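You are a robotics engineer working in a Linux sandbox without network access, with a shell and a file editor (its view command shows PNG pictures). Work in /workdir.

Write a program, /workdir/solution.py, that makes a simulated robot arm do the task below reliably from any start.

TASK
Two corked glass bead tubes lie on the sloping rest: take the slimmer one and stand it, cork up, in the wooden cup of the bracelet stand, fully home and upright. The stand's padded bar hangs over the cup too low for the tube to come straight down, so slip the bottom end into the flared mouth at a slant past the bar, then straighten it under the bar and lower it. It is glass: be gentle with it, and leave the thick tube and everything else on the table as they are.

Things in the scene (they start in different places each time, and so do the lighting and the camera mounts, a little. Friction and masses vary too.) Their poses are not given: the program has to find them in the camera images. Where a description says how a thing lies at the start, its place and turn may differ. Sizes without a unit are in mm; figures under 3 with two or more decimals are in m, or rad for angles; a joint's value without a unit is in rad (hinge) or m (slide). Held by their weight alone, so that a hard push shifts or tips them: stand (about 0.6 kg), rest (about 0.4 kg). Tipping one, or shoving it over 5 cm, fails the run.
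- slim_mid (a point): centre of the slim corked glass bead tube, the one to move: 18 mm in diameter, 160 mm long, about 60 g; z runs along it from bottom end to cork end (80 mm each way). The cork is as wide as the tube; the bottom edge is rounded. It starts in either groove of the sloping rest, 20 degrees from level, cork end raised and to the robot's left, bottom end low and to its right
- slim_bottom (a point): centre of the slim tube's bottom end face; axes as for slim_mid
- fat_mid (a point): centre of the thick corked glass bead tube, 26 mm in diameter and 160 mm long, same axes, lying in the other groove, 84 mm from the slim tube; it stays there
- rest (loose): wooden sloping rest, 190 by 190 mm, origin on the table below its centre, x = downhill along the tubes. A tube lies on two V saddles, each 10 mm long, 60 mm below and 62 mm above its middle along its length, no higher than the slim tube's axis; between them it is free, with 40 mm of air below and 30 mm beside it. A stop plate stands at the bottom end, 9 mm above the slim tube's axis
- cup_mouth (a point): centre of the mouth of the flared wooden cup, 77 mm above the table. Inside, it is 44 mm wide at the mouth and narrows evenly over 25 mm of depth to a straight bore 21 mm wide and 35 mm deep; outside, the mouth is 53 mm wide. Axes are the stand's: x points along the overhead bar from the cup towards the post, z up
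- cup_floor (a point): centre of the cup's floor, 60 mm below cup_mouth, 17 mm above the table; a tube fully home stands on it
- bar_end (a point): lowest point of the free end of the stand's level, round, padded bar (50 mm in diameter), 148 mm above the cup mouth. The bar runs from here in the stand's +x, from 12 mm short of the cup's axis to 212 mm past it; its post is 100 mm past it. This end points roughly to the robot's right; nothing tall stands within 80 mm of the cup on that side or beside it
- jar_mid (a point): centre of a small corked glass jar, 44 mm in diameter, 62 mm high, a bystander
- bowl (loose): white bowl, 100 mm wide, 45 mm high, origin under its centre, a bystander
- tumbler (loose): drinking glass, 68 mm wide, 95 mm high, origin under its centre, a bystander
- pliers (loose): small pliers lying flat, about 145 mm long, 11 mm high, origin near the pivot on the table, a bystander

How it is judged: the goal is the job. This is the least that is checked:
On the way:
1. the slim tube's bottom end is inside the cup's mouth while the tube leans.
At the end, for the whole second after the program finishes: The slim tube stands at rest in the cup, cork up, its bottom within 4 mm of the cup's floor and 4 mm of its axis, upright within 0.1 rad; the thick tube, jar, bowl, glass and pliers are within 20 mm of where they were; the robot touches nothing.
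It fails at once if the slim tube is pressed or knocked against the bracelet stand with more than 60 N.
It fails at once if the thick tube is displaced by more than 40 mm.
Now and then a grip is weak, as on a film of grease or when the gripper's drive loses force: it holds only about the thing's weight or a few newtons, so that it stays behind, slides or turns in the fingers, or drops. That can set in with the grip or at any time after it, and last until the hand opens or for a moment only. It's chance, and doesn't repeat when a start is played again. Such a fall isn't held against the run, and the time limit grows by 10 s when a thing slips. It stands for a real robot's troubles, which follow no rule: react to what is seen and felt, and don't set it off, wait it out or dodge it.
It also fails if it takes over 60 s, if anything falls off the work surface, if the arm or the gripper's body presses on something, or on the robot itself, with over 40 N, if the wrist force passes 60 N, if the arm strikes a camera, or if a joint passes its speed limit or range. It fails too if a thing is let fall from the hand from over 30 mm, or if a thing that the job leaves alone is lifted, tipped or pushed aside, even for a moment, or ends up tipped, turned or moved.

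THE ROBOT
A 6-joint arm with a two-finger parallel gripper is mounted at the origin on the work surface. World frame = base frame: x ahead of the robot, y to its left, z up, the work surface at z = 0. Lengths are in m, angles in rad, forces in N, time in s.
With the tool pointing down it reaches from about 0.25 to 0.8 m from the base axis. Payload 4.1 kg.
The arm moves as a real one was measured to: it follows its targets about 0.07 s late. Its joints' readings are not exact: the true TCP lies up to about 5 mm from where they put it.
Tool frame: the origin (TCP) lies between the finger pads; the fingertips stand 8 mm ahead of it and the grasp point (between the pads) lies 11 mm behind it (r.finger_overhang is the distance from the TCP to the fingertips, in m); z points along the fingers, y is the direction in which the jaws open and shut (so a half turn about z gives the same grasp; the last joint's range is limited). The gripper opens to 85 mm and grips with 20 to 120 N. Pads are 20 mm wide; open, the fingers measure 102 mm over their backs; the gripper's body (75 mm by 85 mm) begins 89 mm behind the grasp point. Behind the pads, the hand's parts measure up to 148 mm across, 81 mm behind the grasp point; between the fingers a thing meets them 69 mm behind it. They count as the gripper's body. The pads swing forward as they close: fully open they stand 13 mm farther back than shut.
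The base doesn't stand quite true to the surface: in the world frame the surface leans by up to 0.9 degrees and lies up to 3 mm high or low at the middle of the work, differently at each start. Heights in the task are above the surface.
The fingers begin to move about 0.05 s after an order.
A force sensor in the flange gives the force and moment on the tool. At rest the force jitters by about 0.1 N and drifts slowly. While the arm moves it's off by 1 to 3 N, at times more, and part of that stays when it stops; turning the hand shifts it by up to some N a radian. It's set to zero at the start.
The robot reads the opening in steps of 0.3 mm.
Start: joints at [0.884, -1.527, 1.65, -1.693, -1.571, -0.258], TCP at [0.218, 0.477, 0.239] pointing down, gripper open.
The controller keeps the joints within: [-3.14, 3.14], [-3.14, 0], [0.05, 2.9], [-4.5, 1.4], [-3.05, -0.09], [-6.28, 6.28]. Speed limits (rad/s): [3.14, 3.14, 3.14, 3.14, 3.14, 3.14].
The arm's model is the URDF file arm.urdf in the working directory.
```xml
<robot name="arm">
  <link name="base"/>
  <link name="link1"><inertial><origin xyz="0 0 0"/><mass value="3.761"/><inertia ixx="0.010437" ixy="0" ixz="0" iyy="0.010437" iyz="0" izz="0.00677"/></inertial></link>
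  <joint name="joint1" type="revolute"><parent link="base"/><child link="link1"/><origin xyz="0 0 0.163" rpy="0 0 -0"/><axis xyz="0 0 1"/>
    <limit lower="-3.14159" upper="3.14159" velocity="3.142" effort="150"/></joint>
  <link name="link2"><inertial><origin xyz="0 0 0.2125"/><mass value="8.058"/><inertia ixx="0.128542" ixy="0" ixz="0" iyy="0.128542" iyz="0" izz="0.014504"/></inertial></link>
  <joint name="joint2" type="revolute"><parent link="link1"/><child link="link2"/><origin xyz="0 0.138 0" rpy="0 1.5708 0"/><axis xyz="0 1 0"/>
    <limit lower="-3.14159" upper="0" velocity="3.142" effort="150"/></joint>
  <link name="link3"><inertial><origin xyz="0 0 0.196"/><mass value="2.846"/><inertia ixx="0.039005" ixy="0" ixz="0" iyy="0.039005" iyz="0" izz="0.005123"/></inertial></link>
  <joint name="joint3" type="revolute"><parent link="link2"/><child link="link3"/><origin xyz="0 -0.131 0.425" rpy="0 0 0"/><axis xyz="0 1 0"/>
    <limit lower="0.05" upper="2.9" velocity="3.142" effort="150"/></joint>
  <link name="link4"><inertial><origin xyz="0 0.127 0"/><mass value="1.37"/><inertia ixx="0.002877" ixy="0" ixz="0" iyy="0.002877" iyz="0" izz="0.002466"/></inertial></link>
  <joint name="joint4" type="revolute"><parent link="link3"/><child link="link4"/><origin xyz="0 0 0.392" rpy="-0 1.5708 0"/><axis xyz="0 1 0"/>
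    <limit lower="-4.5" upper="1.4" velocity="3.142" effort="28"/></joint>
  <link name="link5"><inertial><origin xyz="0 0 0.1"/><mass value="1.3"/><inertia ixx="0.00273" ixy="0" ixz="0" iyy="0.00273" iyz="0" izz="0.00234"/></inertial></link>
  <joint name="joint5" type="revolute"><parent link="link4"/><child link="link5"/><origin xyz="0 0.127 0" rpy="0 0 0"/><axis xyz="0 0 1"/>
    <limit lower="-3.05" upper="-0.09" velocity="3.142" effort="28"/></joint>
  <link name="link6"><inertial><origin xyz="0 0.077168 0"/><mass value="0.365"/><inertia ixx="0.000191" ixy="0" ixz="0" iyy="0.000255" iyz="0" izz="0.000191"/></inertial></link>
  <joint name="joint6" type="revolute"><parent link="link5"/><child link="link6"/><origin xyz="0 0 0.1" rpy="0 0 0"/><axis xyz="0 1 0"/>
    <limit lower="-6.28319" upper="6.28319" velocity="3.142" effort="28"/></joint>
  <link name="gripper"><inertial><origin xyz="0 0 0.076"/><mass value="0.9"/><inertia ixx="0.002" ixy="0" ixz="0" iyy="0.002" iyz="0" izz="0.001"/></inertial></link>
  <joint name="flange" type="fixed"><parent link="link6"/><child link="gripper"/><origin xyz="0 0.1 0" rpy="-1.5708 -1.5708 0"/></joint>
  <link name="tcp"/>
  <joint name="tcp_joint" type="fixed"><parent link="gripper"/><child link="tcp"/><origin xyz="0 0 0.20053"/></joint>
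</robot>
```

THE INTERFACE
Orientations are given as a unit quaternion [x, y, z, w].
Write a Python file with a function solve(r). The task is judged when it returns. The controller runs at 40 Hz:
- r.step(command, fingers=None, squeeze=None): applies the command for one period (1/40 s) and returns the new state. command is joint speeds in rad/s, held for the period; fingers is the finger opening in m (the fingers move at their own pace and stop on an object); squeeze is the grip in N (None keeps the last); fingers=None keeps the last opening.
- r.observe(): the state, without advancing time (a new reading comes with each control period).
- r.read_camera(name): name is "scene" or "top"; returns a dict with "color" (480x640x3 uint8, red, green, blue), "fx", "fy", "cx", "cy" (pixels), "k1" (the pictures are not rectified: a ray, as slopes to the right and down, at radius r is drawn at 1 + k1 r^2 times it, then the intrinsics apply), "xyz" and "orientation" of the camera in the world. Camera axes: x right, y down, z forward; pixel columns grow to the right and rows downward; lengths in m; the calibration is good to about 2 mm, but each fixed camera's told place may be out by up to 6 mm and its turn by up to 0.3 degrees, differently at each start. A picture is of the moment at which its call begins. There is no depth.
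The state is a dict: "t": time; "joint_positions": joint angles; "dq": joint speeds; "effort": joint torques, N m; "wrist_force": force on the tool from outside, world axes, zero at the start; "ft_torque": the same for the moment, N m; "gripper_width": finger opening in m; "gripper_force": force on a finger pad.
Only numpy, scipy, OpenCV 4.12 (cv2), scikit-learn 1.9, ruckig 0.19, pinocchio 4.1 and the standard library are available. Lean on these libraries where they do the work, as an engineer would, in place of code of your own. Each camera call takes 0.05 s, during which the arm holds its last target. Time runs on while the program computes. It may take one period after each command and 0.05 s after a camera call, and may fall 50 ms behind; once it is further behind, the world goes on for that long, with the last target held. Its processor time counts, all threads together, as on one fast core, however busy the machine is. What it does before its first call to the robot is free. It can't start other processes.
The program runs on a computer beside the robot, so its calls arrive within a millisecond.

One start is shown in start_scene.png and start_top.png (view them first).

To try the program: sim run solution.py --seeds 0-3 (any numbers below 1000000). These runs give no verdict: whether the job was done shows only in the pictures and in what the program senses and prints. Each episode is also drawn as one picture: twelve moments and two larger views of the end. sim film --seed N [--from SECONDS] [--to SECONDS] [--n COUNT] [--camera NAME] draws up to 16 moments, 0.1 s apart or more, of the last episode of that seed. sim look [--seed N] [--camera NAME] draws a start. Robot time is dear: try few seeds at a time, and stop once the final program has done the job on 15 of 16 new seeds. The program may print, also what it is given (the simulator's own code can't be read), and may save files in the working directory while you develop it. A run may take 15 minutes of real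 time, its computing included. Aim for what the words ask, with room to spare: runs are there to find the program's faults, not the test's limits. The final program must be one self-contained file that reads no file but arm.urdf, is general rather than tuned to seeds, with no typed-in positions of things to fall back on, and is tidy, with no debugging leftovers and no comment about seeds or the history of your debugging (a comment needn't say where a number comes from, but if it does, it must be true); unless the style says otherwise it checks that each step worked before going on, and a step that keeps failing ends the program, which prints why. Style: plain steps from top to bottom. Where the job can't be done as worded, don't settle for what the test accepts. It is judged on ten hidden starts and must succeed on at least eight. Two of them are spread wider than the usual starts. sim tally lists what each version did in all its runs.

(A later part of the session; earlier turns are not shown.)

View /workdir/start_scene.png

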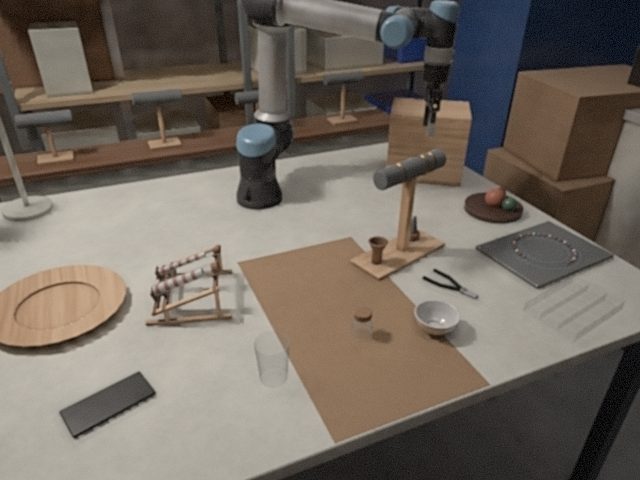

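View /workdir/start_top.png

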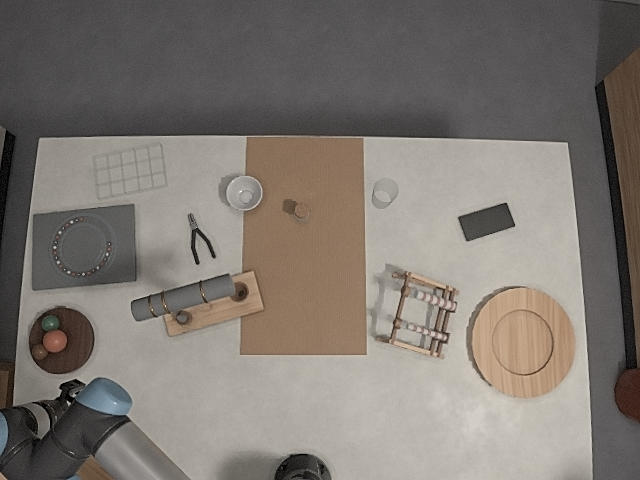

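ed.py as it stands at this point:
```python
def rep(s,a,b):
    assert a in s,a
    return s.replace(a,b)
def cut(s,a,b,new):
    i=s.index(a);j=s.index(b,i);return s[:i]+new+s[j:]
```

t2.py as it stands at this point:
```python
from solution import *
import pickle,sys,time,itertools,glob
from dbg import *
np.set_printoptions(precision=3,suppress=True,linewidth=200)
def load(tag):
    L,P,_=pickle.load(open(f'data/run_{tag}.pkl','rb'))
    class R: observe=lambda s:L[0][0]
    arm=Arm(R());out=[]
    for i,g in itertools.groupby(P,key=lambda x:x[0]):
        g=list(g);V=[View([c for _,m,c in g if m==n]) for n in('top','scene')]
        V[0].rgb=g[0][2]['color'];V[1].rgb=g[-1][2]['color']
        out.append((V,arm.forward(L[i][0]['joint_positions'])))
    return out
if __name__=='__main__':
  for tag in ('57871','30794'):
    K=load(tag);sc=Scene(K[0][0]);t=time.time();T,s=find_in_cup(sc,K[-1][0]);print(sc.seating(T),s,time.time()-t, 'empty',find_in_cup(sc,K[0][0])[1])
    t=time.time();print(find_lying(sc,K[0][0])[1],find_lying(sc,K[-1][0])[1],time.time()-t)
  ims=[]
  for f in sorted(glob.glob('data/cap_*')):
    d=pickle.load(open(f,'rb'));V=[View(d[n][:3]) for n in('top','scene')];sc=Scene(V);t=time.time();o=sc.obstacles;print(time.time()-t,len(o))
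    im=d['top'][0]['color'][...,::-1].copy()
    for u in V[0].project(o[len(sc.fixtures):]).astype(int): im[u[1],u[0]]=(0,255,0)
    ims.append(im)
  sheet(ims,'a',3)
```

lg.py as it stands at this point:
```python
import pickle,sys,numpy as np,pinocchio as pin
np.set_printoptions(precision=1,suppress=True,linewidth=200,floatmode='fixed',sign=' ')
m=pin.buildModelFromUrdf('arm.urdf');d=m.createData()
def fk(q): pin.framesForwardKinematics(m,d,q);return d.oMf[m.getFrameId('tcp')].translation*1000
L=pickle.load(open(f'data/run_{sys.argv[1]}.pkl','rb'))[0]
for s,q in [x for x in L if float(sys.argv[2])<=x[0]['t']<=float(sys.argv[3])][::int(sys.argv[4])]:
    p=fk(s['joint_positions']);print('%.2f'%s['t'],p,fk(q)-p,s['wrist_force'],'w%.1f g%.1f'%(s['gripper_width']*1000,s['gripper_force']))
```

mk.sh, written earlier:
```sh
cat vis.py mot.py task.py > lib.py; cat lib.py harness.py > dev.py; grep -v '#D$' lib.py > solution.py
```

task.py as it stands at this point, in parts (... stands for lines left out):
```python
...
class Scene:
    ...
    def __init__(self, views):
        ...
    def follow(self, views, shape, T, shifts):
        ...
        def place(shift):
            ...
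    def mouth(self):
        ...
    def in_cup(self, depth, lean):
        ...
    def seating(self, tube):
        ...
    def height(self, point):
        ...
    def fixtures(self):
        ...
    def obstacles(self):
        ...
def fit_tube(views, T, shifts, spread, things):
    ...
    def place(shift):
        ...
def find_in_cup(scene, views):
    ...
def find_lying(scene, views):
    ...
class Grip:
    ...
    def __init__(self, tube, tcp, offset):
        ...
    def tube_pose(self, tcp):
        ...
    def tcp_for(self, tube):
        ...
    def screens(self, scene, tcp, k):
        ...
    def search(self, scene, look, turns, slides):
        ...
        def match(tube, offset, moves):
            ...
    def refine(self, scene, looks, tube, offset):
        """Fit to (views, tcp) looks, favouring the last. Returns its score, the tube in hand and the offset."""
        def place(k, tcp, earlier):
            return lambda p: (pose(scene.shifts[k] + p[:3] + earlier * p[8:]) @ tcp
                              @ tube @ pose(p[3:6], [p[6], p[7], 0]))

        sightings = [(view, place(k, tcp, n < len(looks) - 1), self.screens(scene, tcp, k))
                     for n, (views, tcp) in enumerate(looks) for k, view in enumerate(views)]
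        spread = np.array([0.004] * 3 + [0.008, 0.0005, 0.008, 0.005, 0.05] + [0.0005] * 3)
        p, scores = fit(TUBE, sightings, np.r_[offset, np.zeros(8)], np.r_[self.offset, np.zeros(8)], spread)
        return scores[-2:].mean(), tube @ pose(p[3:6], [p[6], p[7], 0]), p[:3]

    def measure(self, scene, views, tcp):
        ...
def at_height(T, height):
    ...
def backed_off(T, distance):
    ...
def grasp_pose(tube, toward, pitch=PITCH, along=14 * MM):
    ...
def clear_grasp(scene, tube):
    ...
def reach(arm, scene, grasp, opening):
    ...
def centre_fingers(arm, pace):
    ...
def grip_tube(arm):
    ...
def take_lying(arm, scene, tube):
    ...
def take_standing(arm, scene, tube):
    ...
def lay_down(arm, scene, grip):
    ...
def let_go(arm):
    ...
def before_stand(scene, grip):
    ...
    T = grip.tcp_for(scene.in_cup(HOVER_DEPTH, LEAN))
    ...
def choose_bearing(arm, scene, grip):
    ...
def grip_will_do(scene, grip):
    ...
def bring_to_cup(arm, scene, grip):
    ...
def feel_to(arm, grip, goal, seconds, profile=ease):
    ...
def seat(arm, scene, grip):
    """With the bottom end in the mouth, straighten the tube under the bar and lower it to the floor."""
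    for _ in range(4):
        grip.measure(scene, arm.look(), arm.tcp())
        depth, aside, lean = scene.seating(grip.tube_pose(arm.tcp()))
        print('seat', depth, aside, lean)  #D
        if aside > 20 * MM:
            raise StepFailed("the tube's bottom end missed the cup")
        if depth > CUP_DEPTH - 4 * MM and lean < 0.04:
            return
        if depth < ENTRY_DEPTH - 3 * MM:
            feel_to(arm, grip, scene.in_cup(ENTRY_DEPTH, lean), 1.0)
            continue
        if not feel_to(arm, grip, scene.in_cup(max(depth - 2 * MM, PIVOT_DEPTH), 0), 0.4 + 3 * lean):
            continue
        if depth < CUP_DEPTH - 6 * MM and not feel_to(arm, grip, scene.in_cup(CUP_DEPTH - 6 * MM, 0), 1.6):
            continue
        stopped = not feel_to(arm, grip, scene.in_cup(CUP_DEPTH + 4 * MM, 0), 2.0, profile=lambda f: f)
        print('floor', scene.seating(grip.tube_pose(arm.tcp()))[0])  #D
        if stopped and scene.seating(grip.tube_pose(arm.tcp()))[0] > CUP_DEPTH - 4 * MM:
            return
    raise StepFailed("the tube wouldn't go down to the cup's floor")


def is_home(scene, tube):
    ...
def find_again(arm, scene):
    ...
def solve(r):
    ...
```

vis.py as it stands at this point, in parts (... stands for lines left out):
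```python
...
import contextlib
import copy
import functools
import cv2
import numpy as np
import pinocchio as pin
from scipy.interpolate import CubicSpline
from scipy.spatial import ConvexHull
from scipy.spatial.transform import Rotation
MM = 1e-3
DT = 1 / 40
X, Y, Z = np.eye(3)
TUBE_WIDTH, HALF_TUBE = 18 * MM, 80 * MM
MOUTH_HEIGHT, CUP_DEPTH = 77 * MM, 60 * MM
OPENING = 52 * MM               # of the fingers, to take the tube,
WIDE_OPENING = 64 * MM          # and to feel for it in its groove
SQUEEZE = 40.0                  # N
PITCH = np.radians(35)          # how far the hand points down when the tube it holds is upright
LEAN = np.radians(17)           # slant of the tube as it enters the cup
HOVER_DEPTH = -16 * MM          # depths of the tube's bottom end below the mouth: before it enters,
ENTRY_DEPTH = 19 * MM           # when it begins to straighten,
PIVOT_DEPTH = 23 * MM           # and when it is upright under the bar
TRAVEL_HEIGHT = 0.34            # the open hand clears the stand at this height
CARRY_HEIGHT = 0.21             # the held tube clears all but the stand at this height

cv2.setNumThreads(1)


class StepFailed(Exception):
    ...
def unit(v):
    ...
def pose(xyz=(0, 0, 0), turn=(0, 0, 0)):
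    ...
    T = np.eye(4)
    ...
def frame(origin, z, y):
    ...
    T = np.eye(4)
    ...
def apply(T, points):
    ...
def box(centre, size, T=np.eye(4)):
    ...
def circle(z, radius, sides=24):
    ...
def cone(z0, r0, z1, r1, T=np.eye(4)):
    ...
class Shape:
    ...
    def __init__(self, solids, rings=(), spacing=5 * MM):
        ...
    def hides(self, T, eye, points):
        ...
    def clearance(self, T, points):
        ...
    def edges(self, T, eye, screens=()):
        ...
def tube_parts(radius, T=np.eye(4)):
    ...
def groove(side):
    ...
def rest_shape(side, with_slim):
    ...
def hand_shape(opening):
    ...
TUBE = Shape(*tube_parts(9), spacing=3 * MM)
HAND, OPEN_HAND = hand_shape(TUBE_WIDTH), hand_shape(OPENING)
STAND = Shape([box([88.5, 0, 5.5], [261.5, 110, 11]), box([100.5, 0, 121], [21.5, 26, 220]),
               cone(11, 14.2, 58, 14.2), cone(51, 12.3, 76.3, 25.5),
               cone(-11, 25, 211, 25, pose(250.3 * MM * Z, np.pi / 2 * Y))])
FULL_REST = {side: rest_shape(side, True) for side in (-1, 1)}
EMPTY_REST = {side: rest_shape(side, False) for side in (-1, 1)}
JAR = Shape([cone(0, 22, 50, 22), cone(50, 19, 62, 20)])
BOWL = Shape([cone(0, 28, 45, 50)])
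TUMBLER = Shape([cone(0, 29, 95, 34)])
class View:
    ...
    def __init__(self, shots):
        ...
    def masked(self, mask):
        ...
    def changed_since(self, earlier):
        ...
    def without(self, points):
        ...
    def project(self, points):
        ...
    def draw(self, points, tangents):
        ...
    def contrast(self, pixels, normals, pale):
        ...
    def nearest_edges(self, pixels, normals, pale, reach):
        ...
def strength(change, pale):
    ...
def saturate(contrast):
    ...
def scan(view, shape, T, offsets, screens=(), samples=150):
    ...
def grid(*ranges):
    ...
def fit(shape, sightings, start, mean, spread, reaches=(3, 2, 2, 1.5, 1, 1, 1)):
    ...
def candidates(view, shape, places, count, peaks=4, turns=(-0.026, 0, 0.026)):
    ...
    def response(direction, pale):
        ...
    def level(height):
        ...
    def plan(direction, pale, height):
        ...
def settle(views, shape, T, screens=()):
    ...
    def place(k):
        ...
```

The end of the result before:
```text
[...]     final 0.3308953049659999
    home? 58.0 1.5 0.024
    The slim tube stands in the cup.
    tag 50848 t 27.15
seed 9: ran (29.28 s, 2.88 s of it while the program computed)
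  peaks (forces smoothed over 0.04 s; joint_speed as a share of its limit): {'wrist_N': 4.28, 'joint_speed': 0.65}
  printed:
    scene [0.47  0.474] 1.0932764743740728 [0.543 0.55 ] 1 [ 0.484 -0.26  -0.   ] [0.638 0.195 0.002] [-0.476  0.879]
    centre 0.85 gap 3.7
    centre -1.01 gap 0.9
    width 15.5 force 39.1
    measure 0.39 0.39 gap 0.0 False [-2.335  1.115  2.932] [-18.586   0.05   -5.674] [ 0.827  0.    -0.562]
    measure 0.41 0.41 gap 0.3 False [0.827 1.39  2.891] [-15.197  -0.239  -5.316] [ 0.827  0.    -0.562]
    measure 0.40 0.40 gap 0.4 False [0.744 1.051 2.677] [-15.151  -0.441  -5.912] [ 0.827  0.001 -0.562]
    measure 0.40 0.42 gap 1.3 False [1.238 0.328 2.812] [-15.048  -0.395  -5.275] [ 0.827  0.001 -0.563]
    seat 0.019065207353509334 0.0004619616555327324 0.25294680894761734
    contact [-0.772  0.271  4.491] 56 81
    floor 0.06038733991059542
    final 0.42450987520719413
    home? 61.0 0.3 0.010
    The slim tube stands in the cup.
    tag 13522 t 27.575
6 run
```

```bash
cd /workdir; python3 - <<'E'
from ed import *
s=open('task.py').read()
s=rep(s,"        p, scores = fit(TUBE, sightings, np.r_[offset, np.zeros(8)], np.r_[self.offset, np.zeros(8)], spread)\n",
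"""        mean = np.r_[self.offset, np.zeros(8)]
        mean[[4, 6]] = -tube[1, 3] * tube[1, 1], tube[1, 2] * tube[1, 1]    # midway between the pads, parallel to them
        p, scores = fit(TUBE, sightings, np.r_[offset, np.zeros(8)], mean, spread)
""")
open('task.py','w').write(s)
E
sh mk.sh; cat > t6.py <<'E'
from t2 import *
ims=[]
for tag in sys.argv[1:]:
    K=load(tag);sc=Scene(K[0][0]);tube=sc.rest@groove(sc.side)
    g=grasp_pose(tube,-Z);G=Grip(tube,g,np.zeros(3))
    if G.tube[0,2]<0: G=Grip(tube,g@pose(turn=np.pi*Z),np.zeros(3))
    for look in K[1:4]: G.measure(sc,*look)
    T,s=find_in_cup(sc,K[-1][0]);print(sc.seating(T),sc.stand[:3,2],sc.rest[:3,2],G.offset*1000,G.tube[1,2:])
    for V,TT in((look[0],G.tube_pose(look[1])),(K[-1][0],T)):
        for k in(0,1):
            sh=pose(sc.shifts[k]);v=V[k];c=v.project(apply(sh@sc.mouth,.03*Z));s=480/80
            im=cv2.warpAffine(np.ascontiguousarray(v.rgb[...,::-1]),np.array([[s,0,240-s*c[0]],[0,s,240-s*c[1]]]),(480,480),flags=cv2.INTER_CUBIC)
            for shp,P,scr,col in((TUBE,sh@TT,[(STAND,sh@sc.stand)],(0,255,0)),(STAND,sh@sc.stand,(),(255,255,0))):
                for u in v.project(apply(P,shp.edges(P,v.eye,scr)[0])): cv2.circle(im,tuple(int(round(x)) for x in (u-c)*s+240),1,col,-1)
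            ims.append(im)
sheet(ims,'a')
E
python3 t6.py 50848 94123 13522; python3 lg.py 50848 21.3 26.2 4
```

View /workdir/pics/a.png

```text
(np.float64(0.057981527469030555), np.float64(0.0014709576272007934), np.float64(0.024135933567017476)) [0.006 0.003 1.   ] [ 0.    -0.003  1.   ] [2.436 0.012 0.131] [ 0.002 -0.   ]
(np.float64(0.05837645159234012), np.float64(0.00025684521899044547), np.float64(0.019556737370559997)) [ 0.007 -0.009  1.   ] [0.004 0.    1.   ] [-4.329 -0.921 -0.806] [0.004 0.001]
(np.float64(0.06103630282536965), np.float64(0.00025501445252229326), np.float64(0.010065741419791644)) [0.01  0.003 1.   ] [ 0.004 -0.001  1.   ] [0.715 0.636 2.803] [ 0.001 -0.   ]
21.30 [ 460.2  156.9  137.2] [ 0.0  0.0  0.0] [ 1.6  0.4 -5.3] w15.1 g39.2
21.40 [ 460.2  156.9  137.2] [-0.1  0.1  0.0] [ 1.7  0.3 -5.4] w15.1 g39.2
21.50 [ 460.0  157.3  137.1] [-0.3  0.5  0.0] [ 1.9  0.1 -5.9] w15.1 g39.2
21.60 [ 459.5  158.2  136.9] [-0.5  1.0  0.0] [ 1.1 -0.0 -5.8] w15.1 g39.2
21.70 [ 458.5  159.9  136.7] [-0.8  1.4 -0.1] [ 1.3  0.4 -5.5] w15.1 g39.2
21.80 [ 457.2  162.2  136.3] [-0.9  1.6 -0.2] [ 1.9  0.4 -4.8] w15.1 g39.2
21.90 [ 455.7  164.9  135.9] [-1.0  1.7 -0.4] [ 1.3  1.1 -4.2] w15.1 g39.2
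22.00 [ 454.2  167.6  135.2] [-0.9  1.5 -0.5] [ 2.6  1.9 -3.3] w15.1 g39.3
22.10 [ 452.7  170.1  134.5] [-0.7  1.2 -0.5] [ 1.3  0.8 -4.5] w15.1 g39.2
22.20 [ 451.6  172.1  133.8] [-0.4  0.8 -0.4] [ 2.0  0.4 -4.1] w15.1 g39.2
22.30 [ 450.8  173.4  133.4] [-0.2  0.3 -0.3] [ 2.0  0.9 -4.4] w15.1 g39.2
22.40 [ 450.5  174.0  133.1] [-0.0  0.0 -0.2] [ 2.6  1.1 -4.7] w15.1 g39.2
22.50 [ 450.4  174.2  133.0] [ 0.1 -0.1 -0.1] [ 2.7  1.2 -4.8] w15.1 g39.2
22.60 [ 450.4  174.1  133.0] [ 0.0 -0.1 -0.0] [ 2.5  1.3 -4.5] w15.1 g39.2
22.70 [ 450.4  174.1  133.0] [ 0.0 -0.1 -0.0] [ 2.5  1.1 -4.8] w15.1 g39.2
22.80 [ 450.5  174.1  132.9] [ 0.0 -0.1 -0.2] [ 2.6  0.9 -4.4] w15.1 g39.2
22.90 [ 450.5  174.1  132.6] [ 0.0 -0.1 -0.5] [ 2.6  0.8 -4.2] w15.1 g39.2
23.00 [ 450.5  174.1  131.7] [ 0.0 -0.1 -0.9] [ 2.2  1.1 -4.2] w15.1 g39.2
23.10 [ 450.5  174.1  130.1] [ 0.0 -0.1 -1.3] [ 2.1  1.2 -3.9] w15.1 g39.2
23.20 [ 450.5  174.1  127.9] [ 0.0 -0.1 -1.6] [ 2.5  1.3 -4.3] w15.1 g39.2
23.30 [ 450.4  174.1  125.1] [ 0.0 -0.1 -2.0] [ 1.9  1.0 -4.4] w15.1 g39.2
23.40 [ 450.4  174.1  121.8] [ 0.0 -0.1 -2.1] [ 2.1  1.2 -4.1] w15.1 g39.2
23.50 [ 450.4  174.1  118.3] [ 0.0 -0.1 -2.2] [ 2.9  1.1 -4.1] w15.1 g39.1
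23.60 [ 450.4  174.1  114.8] [ 0.0 -0.1 -2.1] [ 1.7  1.6 -4.4] w15.1 g39.1
23.70 [ 450.4  174.1  111.4] [ 0.0 -0.1 -1.9] [ 1.8  1.3 -4.0] w15.1 g39.1
23.80 [ 450.4  174.1  108.4] [ 0.0 -0.1 -1.6] [ 2.9  1.4 -4.2] w15.1 g39.1
23.90 [ 450.3  174.1  105.9] [ 0.0 -0.1 -1.3] [ 2.2  0.7 -4.3] w15.1 g39.1
24.00 [ 450.3  174.1  104.0] [ 0.0 -0.1 -0.8] [ 1.7  0.4 -4.3] w15.1 g39.1
24.10 [ 450.3  174.1  102.8] [ 0.0 -0.1 -0.5] [ 2.7  0.8 -4.3] w15.1 g39.1
24.20 [ 450.3  174.1  102.2] [ 0.0 -0.1 -0.1] [ 2.0  0.9 -4.3] w15.1 g39.1
24.30 [ 450.3  174.1  102.0] [ 0.0 -0.1 -0.0] [ 2.2  1.0 -4.3] w15.1 g39.1
24.40 [ 450.3  174.1  102.0] [ 0.0 -0.1 -0.0] [ 2.2  1.2 -4.4] w15.1 g39.1
24.50 [ 450.3  174.1  102.0] [ 0.0 -0.1 -0.1] [ 1.9  1.2 -4.4] w15.1 g39.1
24.60 [ 450.3  174.1  101.7] [ 0.0 -0.1 -0.3] [ 2.2  1.1 -4.2] w15.1 g39.1
24.70 [ 450.3  174.1  101.2] [ 0.0 -0.1 -0.3] [ 2.1  0.9 -4.6] w15.1 g39.1
24.80 [ 450.3  174.1  100.7] [ 0.0 -0.1 -0.3] [ 2.1  1.0 -4.2] w15.1 g39.1
24.90 [ 450.3  174.1  100.2] [ 0.0 -0.1 -0.3] [ 2.4  0.8 -4.1] w15.1 g39.1
25.00 [ 450.4  174.1   99.7] [ 0.0 -0.1 -0.4] [ 2.0  1.1  0.2] w15.1 g39.3
25.10 [ 450.4  174.3   99.8] [-0.0 -0.1 -0.1] [ 2.0  0.7 -1.2] w15.1 g39.3
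25.20 [ 450.4  174.2   99.7] [ 0.0 -0.1 -0.0] [ 2.1  1.0 -3.8] w16.8 g14.8
25.30 [ 450.4  174.2   99.7] [ 0.0 -0.0 -0.0] [ 2.6  0.4 -3.9] w18.4 g0.0
25.40 [ 450.4  174.2   99.7] [ 0.0 -0.0  0.0] [ 2.3  0.2 -3.8] w20.4 g0.0
25.50 [ 450.4  174.2   99.7] [ 0.0  0.0  0.0] [ 2.6  0.4 -3.8] w22.0 g0.0
25.60 [ 450.4  174.2   99.7] [ 0.0 -0.0  0.0] [ 2.5  0.2 -3.9] w24.0 g0.0
25.70 [ 450.4  174.2   99.7] [ 0.0 -0.0 -0.0] [ 2.4  0.2 -3.8] w28.6 g0.0
25.80 [ 450.4  174.2   99.7] [ 0.0 -0.0  0.0] [ 2.6  0.2 -4.1] w34.5 g0.0
25.90 [ 450.4  174.0   99.8] [ 0.2 -0.9  0.6] [ 2.3  0.6 -4.1] w37.8 g0.0
26.00 [ 450.5  171.3  101.7] [ 0.6 -4.2  2.9] [ 2.1  1.0 -4.3] w37.8 g0.0
26.10 [ 451.4  163.0  107.6] [ 1.1 -8.1  5.7] [ 2.6  1.6 -4.8] w37.8 g0.0
26.20 [ 453.1  148.6  117.8] [  1.4 -11.1   7.9] [ 1.9  0.7 -4.6] w37.8 g0.0
```

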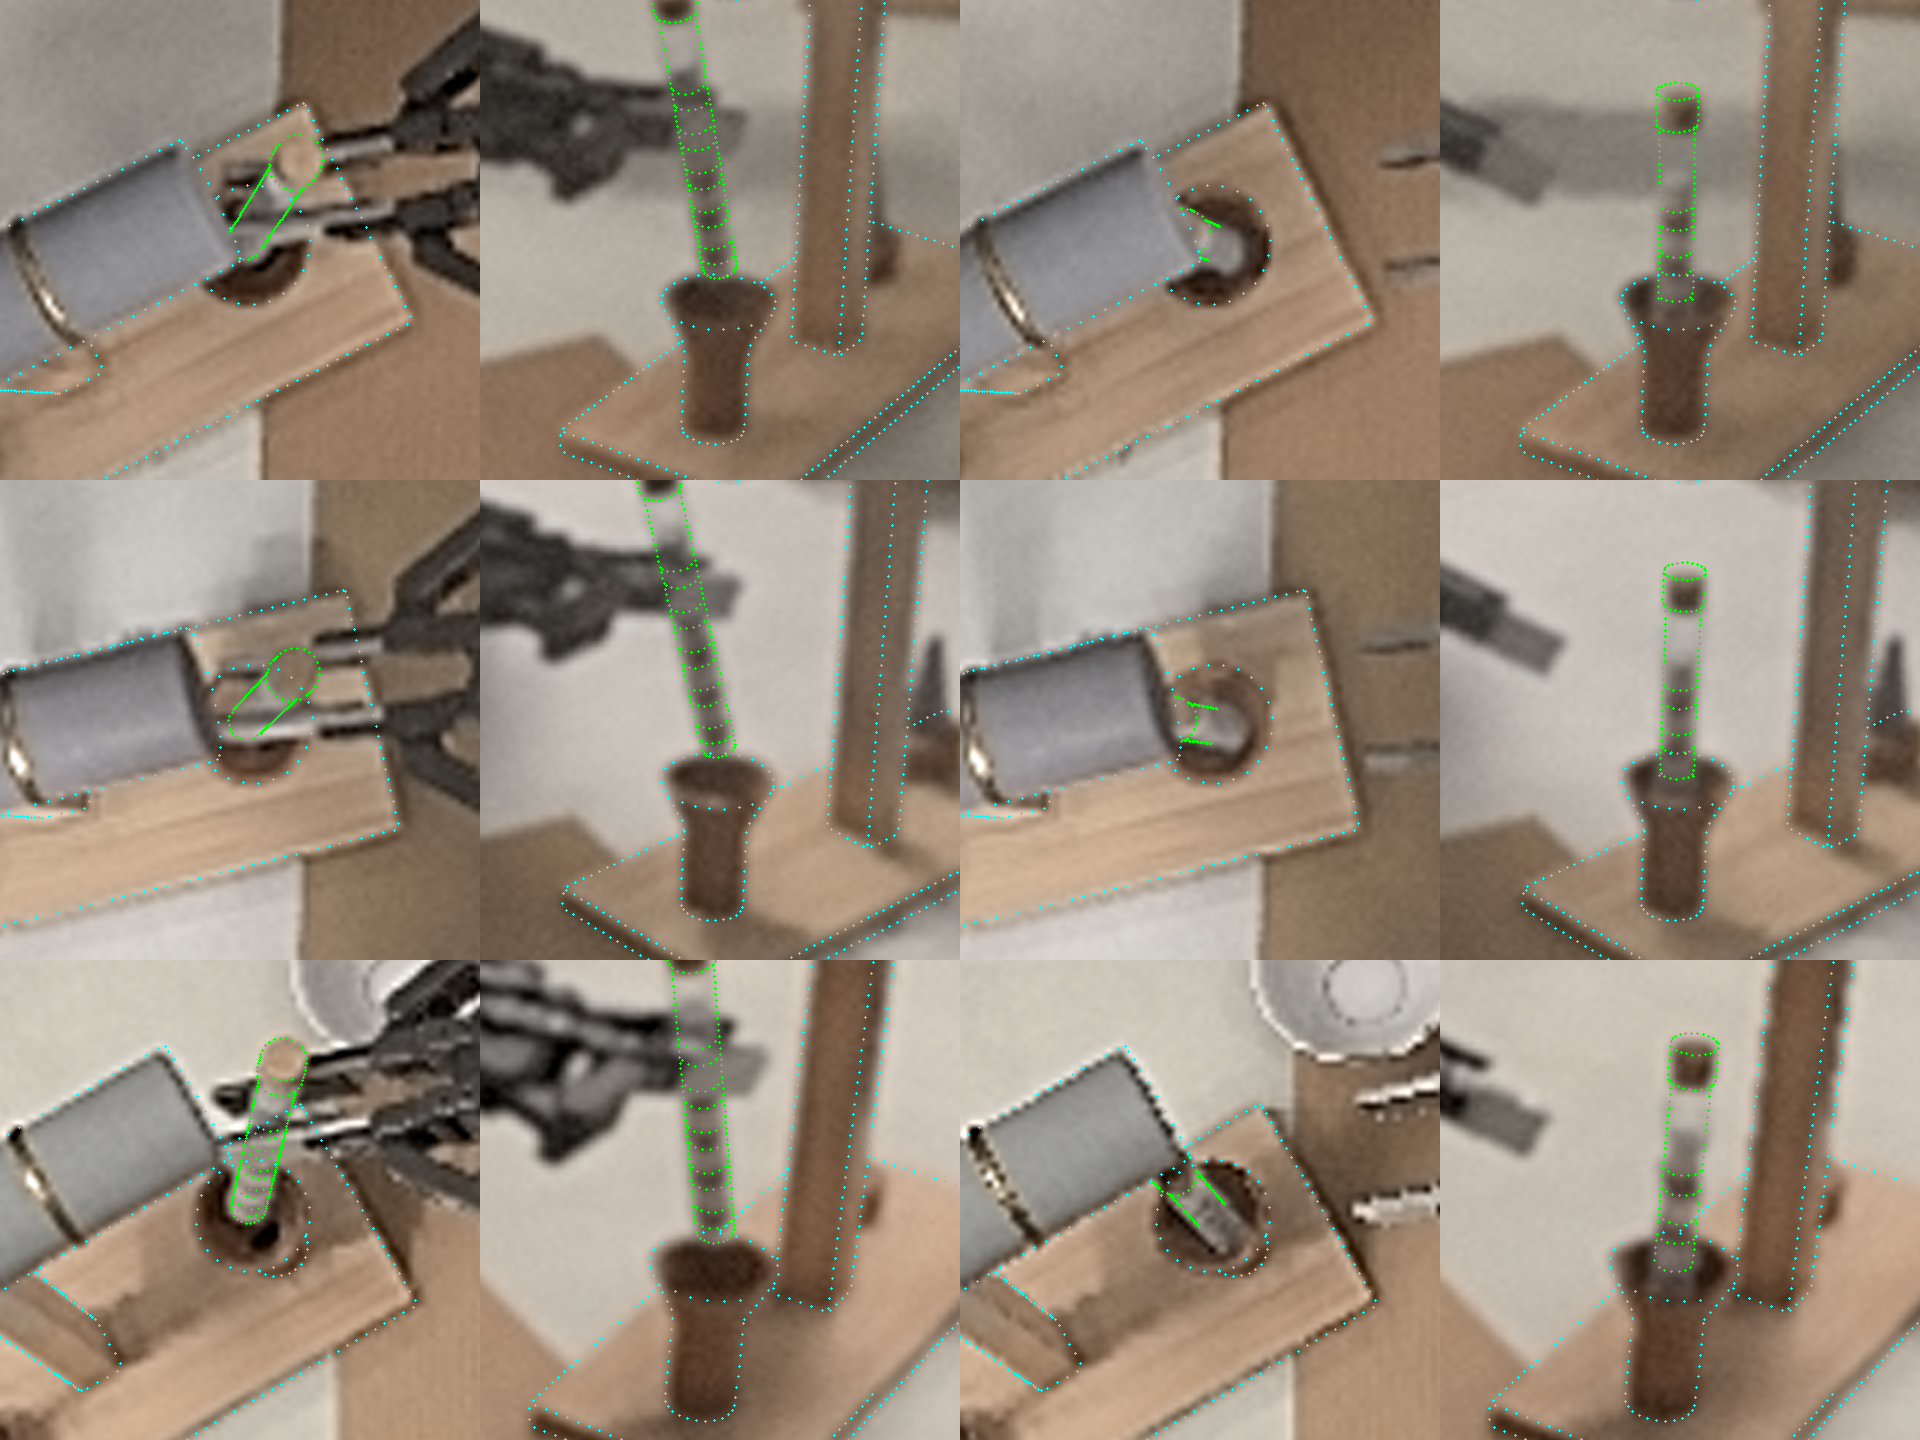

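```bash
cd /workdir; python3 - <<'E'
from ed import *
s=open('task.py').read()
s=rep(s,"if depth < CUP_DEPTH - 6 * MM and not feel_to(arm, grip, scene.in_cup(CUP_DEPTH - 6 * MM, 0), 1.6)","if depth < CUP_DEPTH - 7 * MM and not feel_to(arm, grip, scene.in_cup(CUP_DEPTH - 7 * MM, 0), 1.6)")
s=rep(s,"scene.in_cup(CUP_DEPTH + 4 * MM, 0), 2.0","scene.in_cup(CUP_DEPTH + 5 * MM, 0), 2.2")
s=rep(s,"[0] > CUP_DEPTH - 4 * MM","[0] > CUP_DEPTH - 6 * MM")
s=rep(s,"if depth > CUP_DEPTH - 4 * MM and lean < 0.04","if depth > CUP_DEPTH - 5 * MM and lean < 0.035")
open('task.py','w').write(s)
s=open('vis.py').read()
s=rep(s,"ENTRY_DEPTH = 19","ENTRY_DEPTH = 18");s=rep(s,"PIVOT_DEPTH = 23","PIVOT_DEPTH = 22")
open('vis.py','w').write(s)
E
sh mk.sh; cat > fault.sh <<'E'
# name function nth delay steps width seed
cat dev.py > f_$1.py; cat >> f_$1.py <<EE
_st={'n':0,'k':None}
_f=$2
def $2(*a,**k):
    _st['n']+=1
    if _st['n']==$3: _st['k']=0
    return _f(*a,**k)
def FAULT(R,arm,f,sq):
    if _st['k'] is not None:
        _st['k']+=1;k=_st['k']-int($4*40)
        if 0<=k<$5: return $6,sq
        if k==$5: return 0.0,sq
    return f,sq
EE
sim run f_$1.py --seeds $7 | grep -v -e '^1 run'
E
sh fault.sh a bring_to_cup 1 1.4 16 0.03 10; sh fault.sh b grip_will_do 2 0.0 3 0.0195 11; sh fault.sh c feel_to 1 1.0 10 0.021 12
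```

```text
seed 10: stopped at 60.00 s: out of time (60.0 s, 5.58 s of it while the program computed)
  peaks (forces smoothed over 0.04 s; joint_speed as a share of its limit): {'wrist_N': 16.36, 'joint_speed': 0.65}
  printed:
    scene [0.445 0.411] 1.0745028318777068 [0.53  0.545] 1 [ 0.512 -0.209 -0.001] [0.568 0.123 0.001] [-0.254  0.967]
    centre 0.69 gap 3.2
    centre -1.03 gap 1.2
    width 15.5 force 39.1
    Step failed at 13.8 s: the tube slipped out of the fingers.
    follow [-0.153  0.133  0.002]
    follow [-1.185  0.126  0.011]
    find 0.14936242673446962 0.41497042767561 [0.566 0.025 0.016] [-0.467  0.878  0.101] 19.6333
    touch -0.0020241101804580816
    width 14.8 force 39.1
    measure 0.37 0.37 gap 0.2 False [-0.117  0.172 -1.503] [ 4.821 -0.024 -4.904] [ 0.985 -0.    -0.172]
    room -36.8
    room -36.8
    Step failed at 34.4 s: the tube shifted too far in the fingers.
    follow [-0.082  0.063  0.001]
    follow [-1.17   0.144  0.011]
    find 0.13917369838789295 0.36130019663410184 [0.338 0.057 0.001] [0.013 1.    0.018] 44.7583
    touch -0.023600725931556793
    width 14.1 force 40.2
    measure 0.39 0.39 gap 0.0 False [-0.095 -0.162 -0.02 ] [-22.757  -0.001  19.724] [ 0.865 -0.001 -0.503]
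    room 23.4
    measure 0.42 0.42 gap 0.9 False [1.08  0.204 0.33 ] [-21.463  -0.182  19.368] [ 0.867 -0.002 -0.499]
    room 24.6
    tag 80676 t 59.9
seed 10 drawn, picture: /workdir/pics/film_19_10.png
seed 11: ran (29.83 s, 3.71 s of it while the program computed)
  peaks (forces smoothed over 0.04 s; joint_speed as a share of its limit): {'wrist_N': 5.25, 'joint_speed': 0.65}
  printed:
    scene [0.465 0.455] 1.1621737620532597 [0.586 0.576] -1 [ 0.395 -0.271 -0.003] [ 0.472  0.03  -0.001] [-0.052  0.999]
    centre 0.87 gap 9.3
    centre -0.90 gap 0.9
    width 15.1 force 39.3
    measure 0.39 0.39 gap 0.0 False [-7.543  5.147  2.388] [ -3.636   0.039 -12.79 ] [ 0.816  0.002 -0.578]
    room 3.7
    measure 0.42 0.41 gap 0.5 False [-8.841  5.024  2.439] [ -5.016   0.062 -13.619] [ 0.815  0.005 -0.58 ]
    room 3.7
    measure 0.30 0.42 gap 6.6 True [-9.386  4.429  1.721] [-12.918   0.012 -12.849] [ 0.828 -0.003 -0.56 ]
    follow [-0.038 -0.287  0.001]
    room 8.7
    measure 0.40 0.40 gap 0.3 False [-8.202  4.814  2.823] [-12.341   0.002 -12.335] [ 0.826 -0.004 -0.564]
    measure 0.38 0.37 gap 0.9 False [-8.2    4.373  3.385] [-13.066   0.002 -12.031] [ 0.824 -0.004 -0.566]
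    seat 0.018224386045323532 0.00026971299613388986 0.2541461518298637
    contact [-0.21   0.314  3.867] 22 89
    floor 0.05561342561562323
    final 0.4098111746596932
    home? 58.5 0.6 0.022
    The slim tube stands in the cup.
    tag 73655 t 28.1167
seed 11 drawn, picture: /workdir/pics/film_20_11.png
seed 12: stopped at 30.31 s: the force at the wrist passed 60 N (30.31 s, 4.27 s of it while the program computed)
  peaks (forces smoothed over 0.04 s; joint_speed as a share of its limit): {'wrist_N': 87.72, 'joint_speed': 0.65}
  printed:
    scene [0.467 0.427] 1.108095251853062 [0.564 0.544] -1 [ 0.446 -0.232 -0.004] [ 0.489  0.118 -0.002] [-0.139  0.99 ]
    centre 0.53 gap 7.1
    centre -0.51 gap 0.9
    width 15.8 force 39.0
    measure 0.39 0.39 gap 0.1 False [-6.05   2.185 -0.278] [-18.531  -0.004  -3.188] [ 0.789  0.003 -0.615]
    room 11.0
    measure 0.36 0.36 gap 1.5 False [-2.98   3.194  0.01 ] [-15.463  -0.046  -4.658] [ 0.784  0.005 -0.621]
    room 11.2
    measure 0.39 0.39 gap 1.7 False [-2.93   2.998 -0.066] [-15.786   0.05   -4.421] [ 0.781  0.003 -0.624]
    measure 0.18 0.29 gap 22.8 True [-4.144  2.938  0.385] [ -3.45    0.016 -28.788] [ 0.746 -0.005 -0.666]
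    follow [-0.139 -0.552  0.003]
    seat -0.0047892555109709245 0.01325670950962263 0.3060602458812345
    contact [-0.055 -1.949  3.9  ] 9 41
    measure 0.31 0.29 gap 23.9 False [-0.404  2.965  0.515] [ -4.304   0.017 -34.805] [ 0.74  -0.009 -0.672]
    seat -0.0063951137691892895 0.01851277444059764 0.3151275048043256
    contact [-0.389 -1.815  3.759] 6 41
    measure 0.30 0.32 gap 20.1 False [-0.124  2.876  0.567] [ -4.337   0.001 -35.322] [ 0.741 -0.012 -0.671]
    seat -0.006575860664297356 0.01922307478379328 0.3135605713587944
    contact [-0.264 -1.847  3.884] 6 41
    measure 0.31 0.30 gap 20.8 False [-0.305  2.818  0.585] [ -4.323  -0.004 -35.505] [ 0.742 -0.011 -0.671]
    seat -0.006653052276434868 0.019339694809517347 0.31283298754520417
    contact [-0.317 -1.688  3.927] 6 41
    Step failed at 24.6 s: the tube wouldn't go down to the cup's floor.
    tag 38287 t 30.2917
seed 12 drawn, picture: /workdir/pics/film_21_12.png
```

View /workdir/pics/film_19_10.png

View /workdir/pics/film_21_12.png

```bash
cd /workdir; cat > t7.py <<'E'
from t2 import *
ims=[]
for tag,n,P in(('38287',4,[.489,.118,.11]),('38287',5,[.489,.118,.11]),('80676',1,[.566,.025,.02]),('80676',4,[.57,.0,.21])):
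    K=load(tag)
    for v in K[n][0]:
        c=v.project(np.array(P));s=480/110
        ims.append(cv2.warpAffine(np.ascontiguousarray(v.rgb[...,::-1]),np.array([[s,0,240-s*c[0]],[0,s,240-s*c[1]]]),(480,480),flags=cv2.INTER_CUBIC))
sheet(ims,'a')
E
python3 t7.py; python3 lg.py 80676 47.5 53 6
```

View /workdir/pics/a.png

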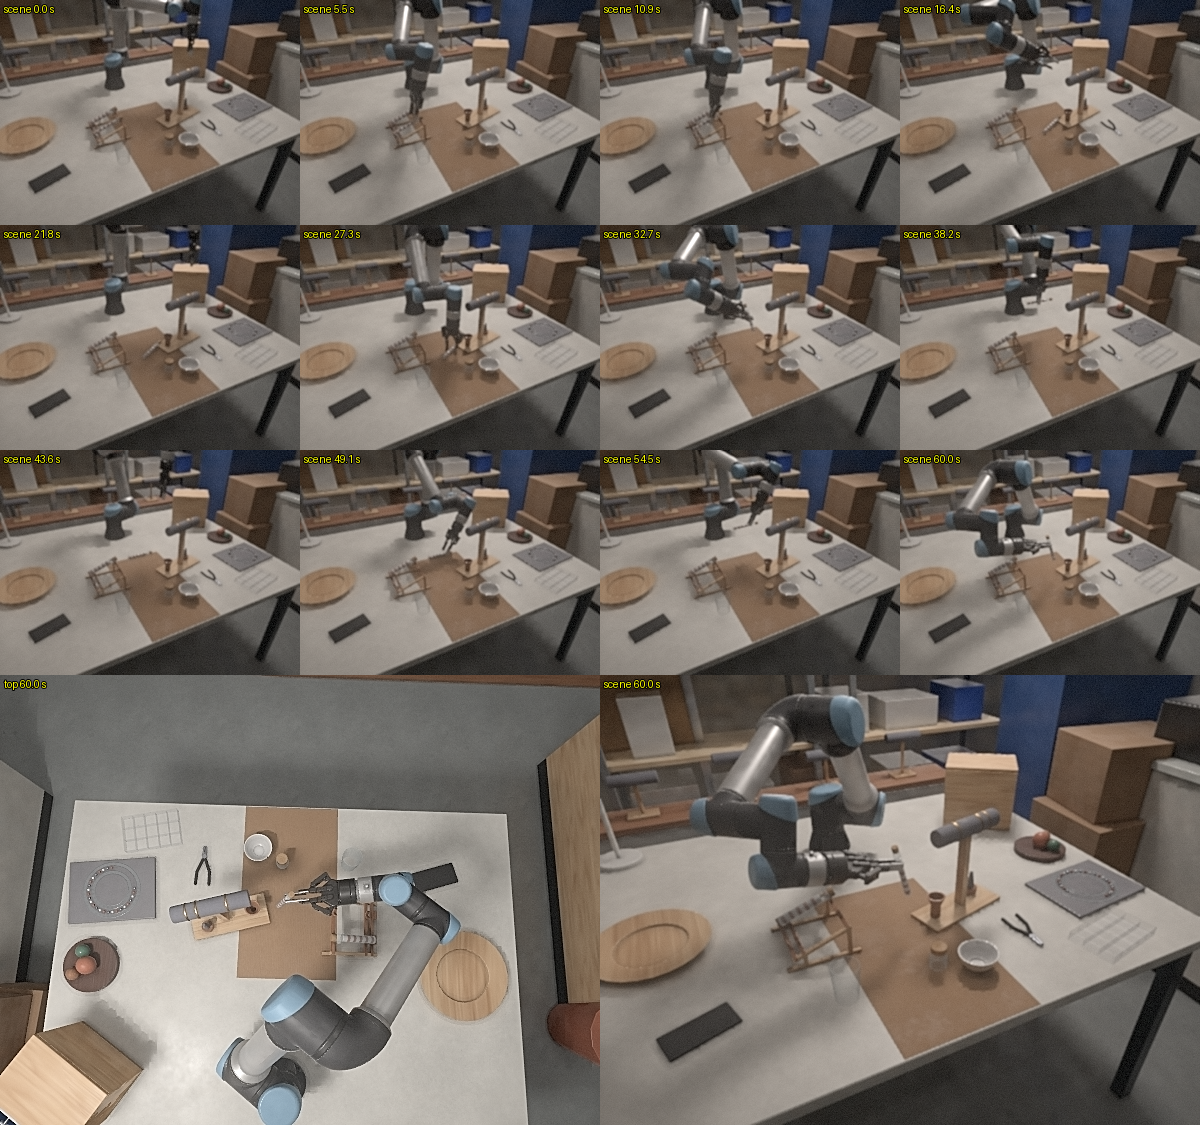

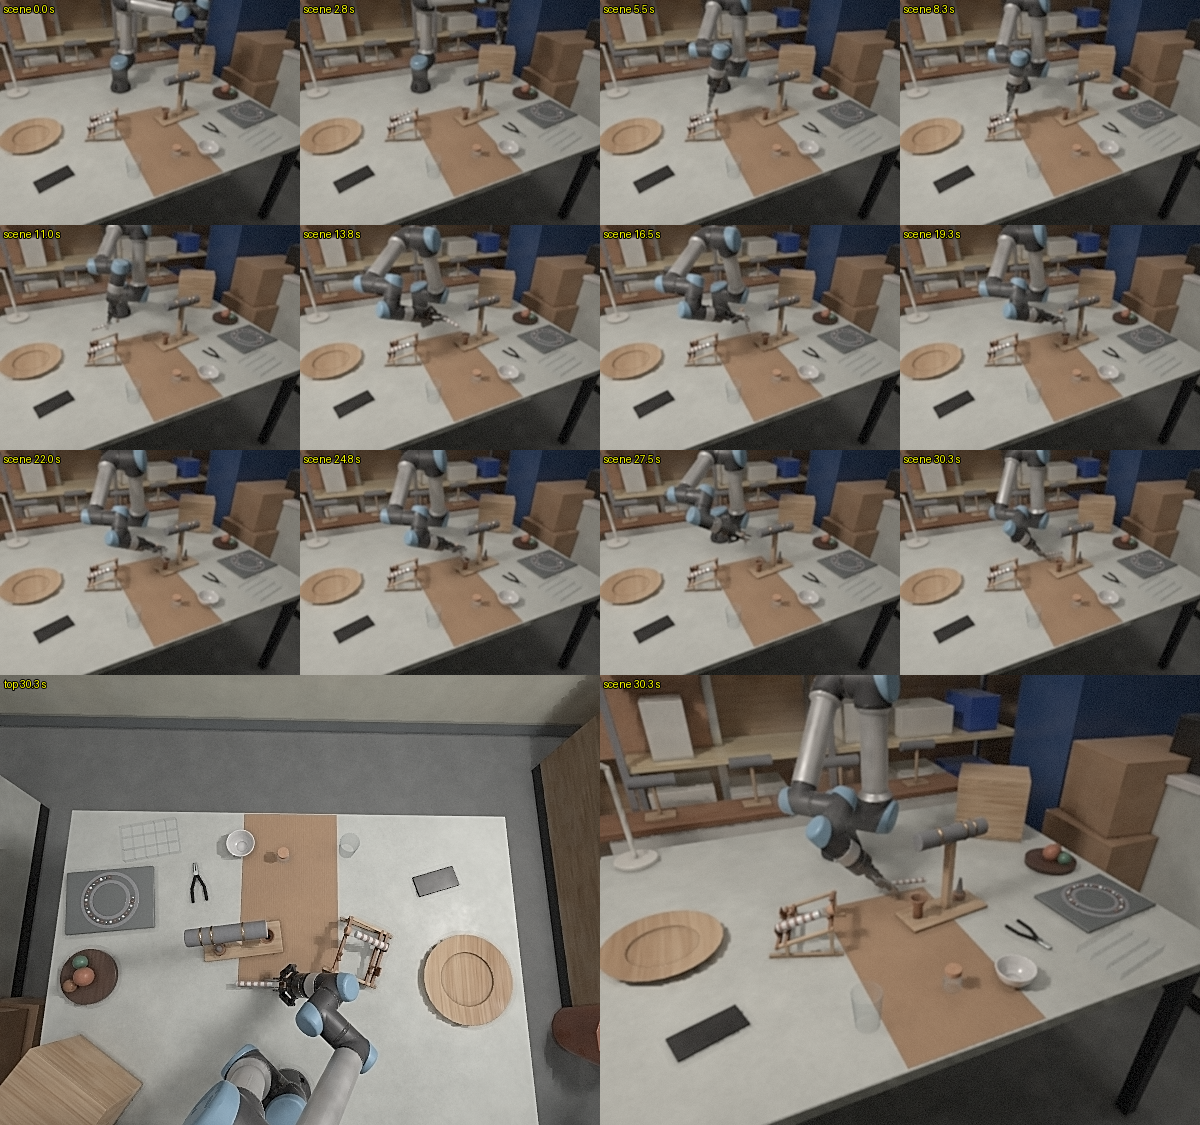

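```text
47.50 [ 339.1  129.2  339.9] [-0.0  0.0 -1.1] [-0.3 -1.4  1.3] w52.0 g0.0
47.65 [ 339.4  129.3  328.4] [ -0.3  -0.1 -13.8] [-0.8 -1.0  3.4] w52.0 g0.0
47.80 [ 339.6  129.4  282.9] [ -0.6  -0.2 -27.3] [-1.5 -1.1  2.9] w52.0 g0.0
47.95 [ 339.5  129.4  212.4] [ -0.4  -0.2 -29.7] [-1.3 -2.7  1.0] w52.0 g0.0
48.10 [ 339.0  129.2  146.8] [  0.1   0.0 -19.4] [-0.1 -2.2 -1.2] w52.0 g0.0
48.25 [ 338.6  129.0  112.0] [ 0.5  0.2 -4.4] [-0.0 -1.7 -1.2] w52.0 g0.0
48.40 [ 339.0  129.1  106.8] [ 0.1 -0.8 -1.3] [-0.4 -0.9  0.9] w52.0 g0.0
48.55 [ 339.6  122.1   93.9] [ -0.7  -7.5 -13.4] [ 0.0  0.2  3.7] w52.0 g0.0
48.70 [ 339.0  101.9   57.4] [ -0.4  -8.2 -14.6] [ 0.7 -2.6 -0.8] w52.0 g0.0
48.85 [ 338.0   87.1   31.0] [ 0.5 -1.5 -2.6] [-0.2 -2.1 -0.6] w52.0 g0.0
49.00 [ 338.4   85.6   28.2] [ 0.1  0.1  0.1] [-0.1 -1.1  0.8] w52.0 g0.0
49.15 [ 338.6   85.5   28.0] [-0.1 -0.5 -0.9] [-0.3 -1.2  0.6] w52.0 g0.0
49.30 [ 338.5   84.2   25.8] [-0.0 -0.5 -1.0] [-0.3 -1.7  0.6] w52.0 g0.0
49.45 [ 338.5   82.9   23.4] [-0.0 -0.5 -1.0] [ 0.5 -1.1  0.6] w52.0 g0.0
49.60 [ 338.5   81.6   21.0] [-0.0 -0.5 -1.0] [ 0.4 -1.5  0.8] w52.0 g0.0
49.75 [ 338.5   80.3   18.7] [-0.0 -0.5 -1.0] [-0.1 -1.0  1.0] w52.0 g0.0
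49.90 [ 338.4   79.0   16.3] [-0.0 -0.5 -1.0] [-0.2 -0.8  0.6] w52.0 g0.0
50.05 [ 338.4   77.7   14.0] [-0.0 -0.6 -1.0] [-0.6  1.9  5.0] w52.0 g2.3
50.20 [ 338.3   78.6   15.5] [ 0.1  1.2  2.2] [-0.8 -1.2  0.1] w52.0 g0.0
50.35 [ 338.5   79.9   18.0] [-0.1 -0.0 -0.1] [-0.2 -1.4  0.5] w52.0 g0.0
50.50 [ 338.5   79.9   17.9] [-0.0 -0.0 -0.0] [-0.3 -1.1  0.5] w52.0 g0.0
50.65 [ 338.5   79.9   17.9] [-0.0 -0.0 -0.0] [-0.1 -0.9  0.3] w50.7 g0.0
50.80 [ 338.5   79.9   17.9] [ 0.0  0.0 -0.0] [-0.1 -1.2  0.3] w46.4 g0.0
50.95 [ 338.5   79.9   17.9] [ 0.0  0.0 -0.0] [-0.2 -1.3  0.3] w42.4 g0.0
51.10 [ 338.5   79.9   17.9] [-0.0 -0.0 -0.0] [-0.2 -1.1  0.3] w38.2 g0.0
51.25 [ 338.5   79.9   17.9] [-0.0 -0.0 -0.0] [-0.2 -1.3  0.5] w33.9 g0.0
51.40 [ 338.5   79.9   17.9] [-0.0 -0.0 -0.0] [-0.3 -1.2  0.5] w29.6 g0.0
51.55 [ 338.5   79.9   17.9] [-0.0 -0.0 -0.0] [-0.1 -1.1  0.4] w25.7 g0.0
51.70 [ 338.5   79.9   17.9] [ 0.0  0.0 -0.0] [-0.1 -1.1  0.4] w21.4 g0.1
51.85 [ 338.5   79.9   17.9] [ 0.0  0.0 -0.0] [-0.3 -1.1  0.3] w19.1 g0.0
52.00 [ 338.5   79.9   18.0] [-0.1  0.0 -0.1] [-0.8 -0.6  3.2] w16.4 g15.7
52.15 [ 338.7   79.9   18.1] [-0.2  0.0 -0.2] [-0.8 -0.3  6.2] w14.1 g40.2
52.30 [ 338.7   79.9   18.1] [-0.2  0.0 -0.2] [-0.9 -0.2  5.8] w14.1 g40.2
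52.45 [ 338.4   79.9   18.6] [ 0.0 -0.0  1.9] [ 0.1 -1.6 -0.8] w14.1 g39.8
52.60 [ 338.3   79.9   27.0] [ 0.2  0.0  5.7] [-0.3 -0.4 -0.6] w14.1 g39.8
52.75 [ 338.6   80.0   39.4] [-0.1 -0.1  2.8] [-0.6 -0.5  0.3] w14.1 g39.8
52.90 [ 338.5   80.0   43.0] [-0.1  0.0  0.3] [-0.2 -1.4 -0.2] w14.1 g39.8
```

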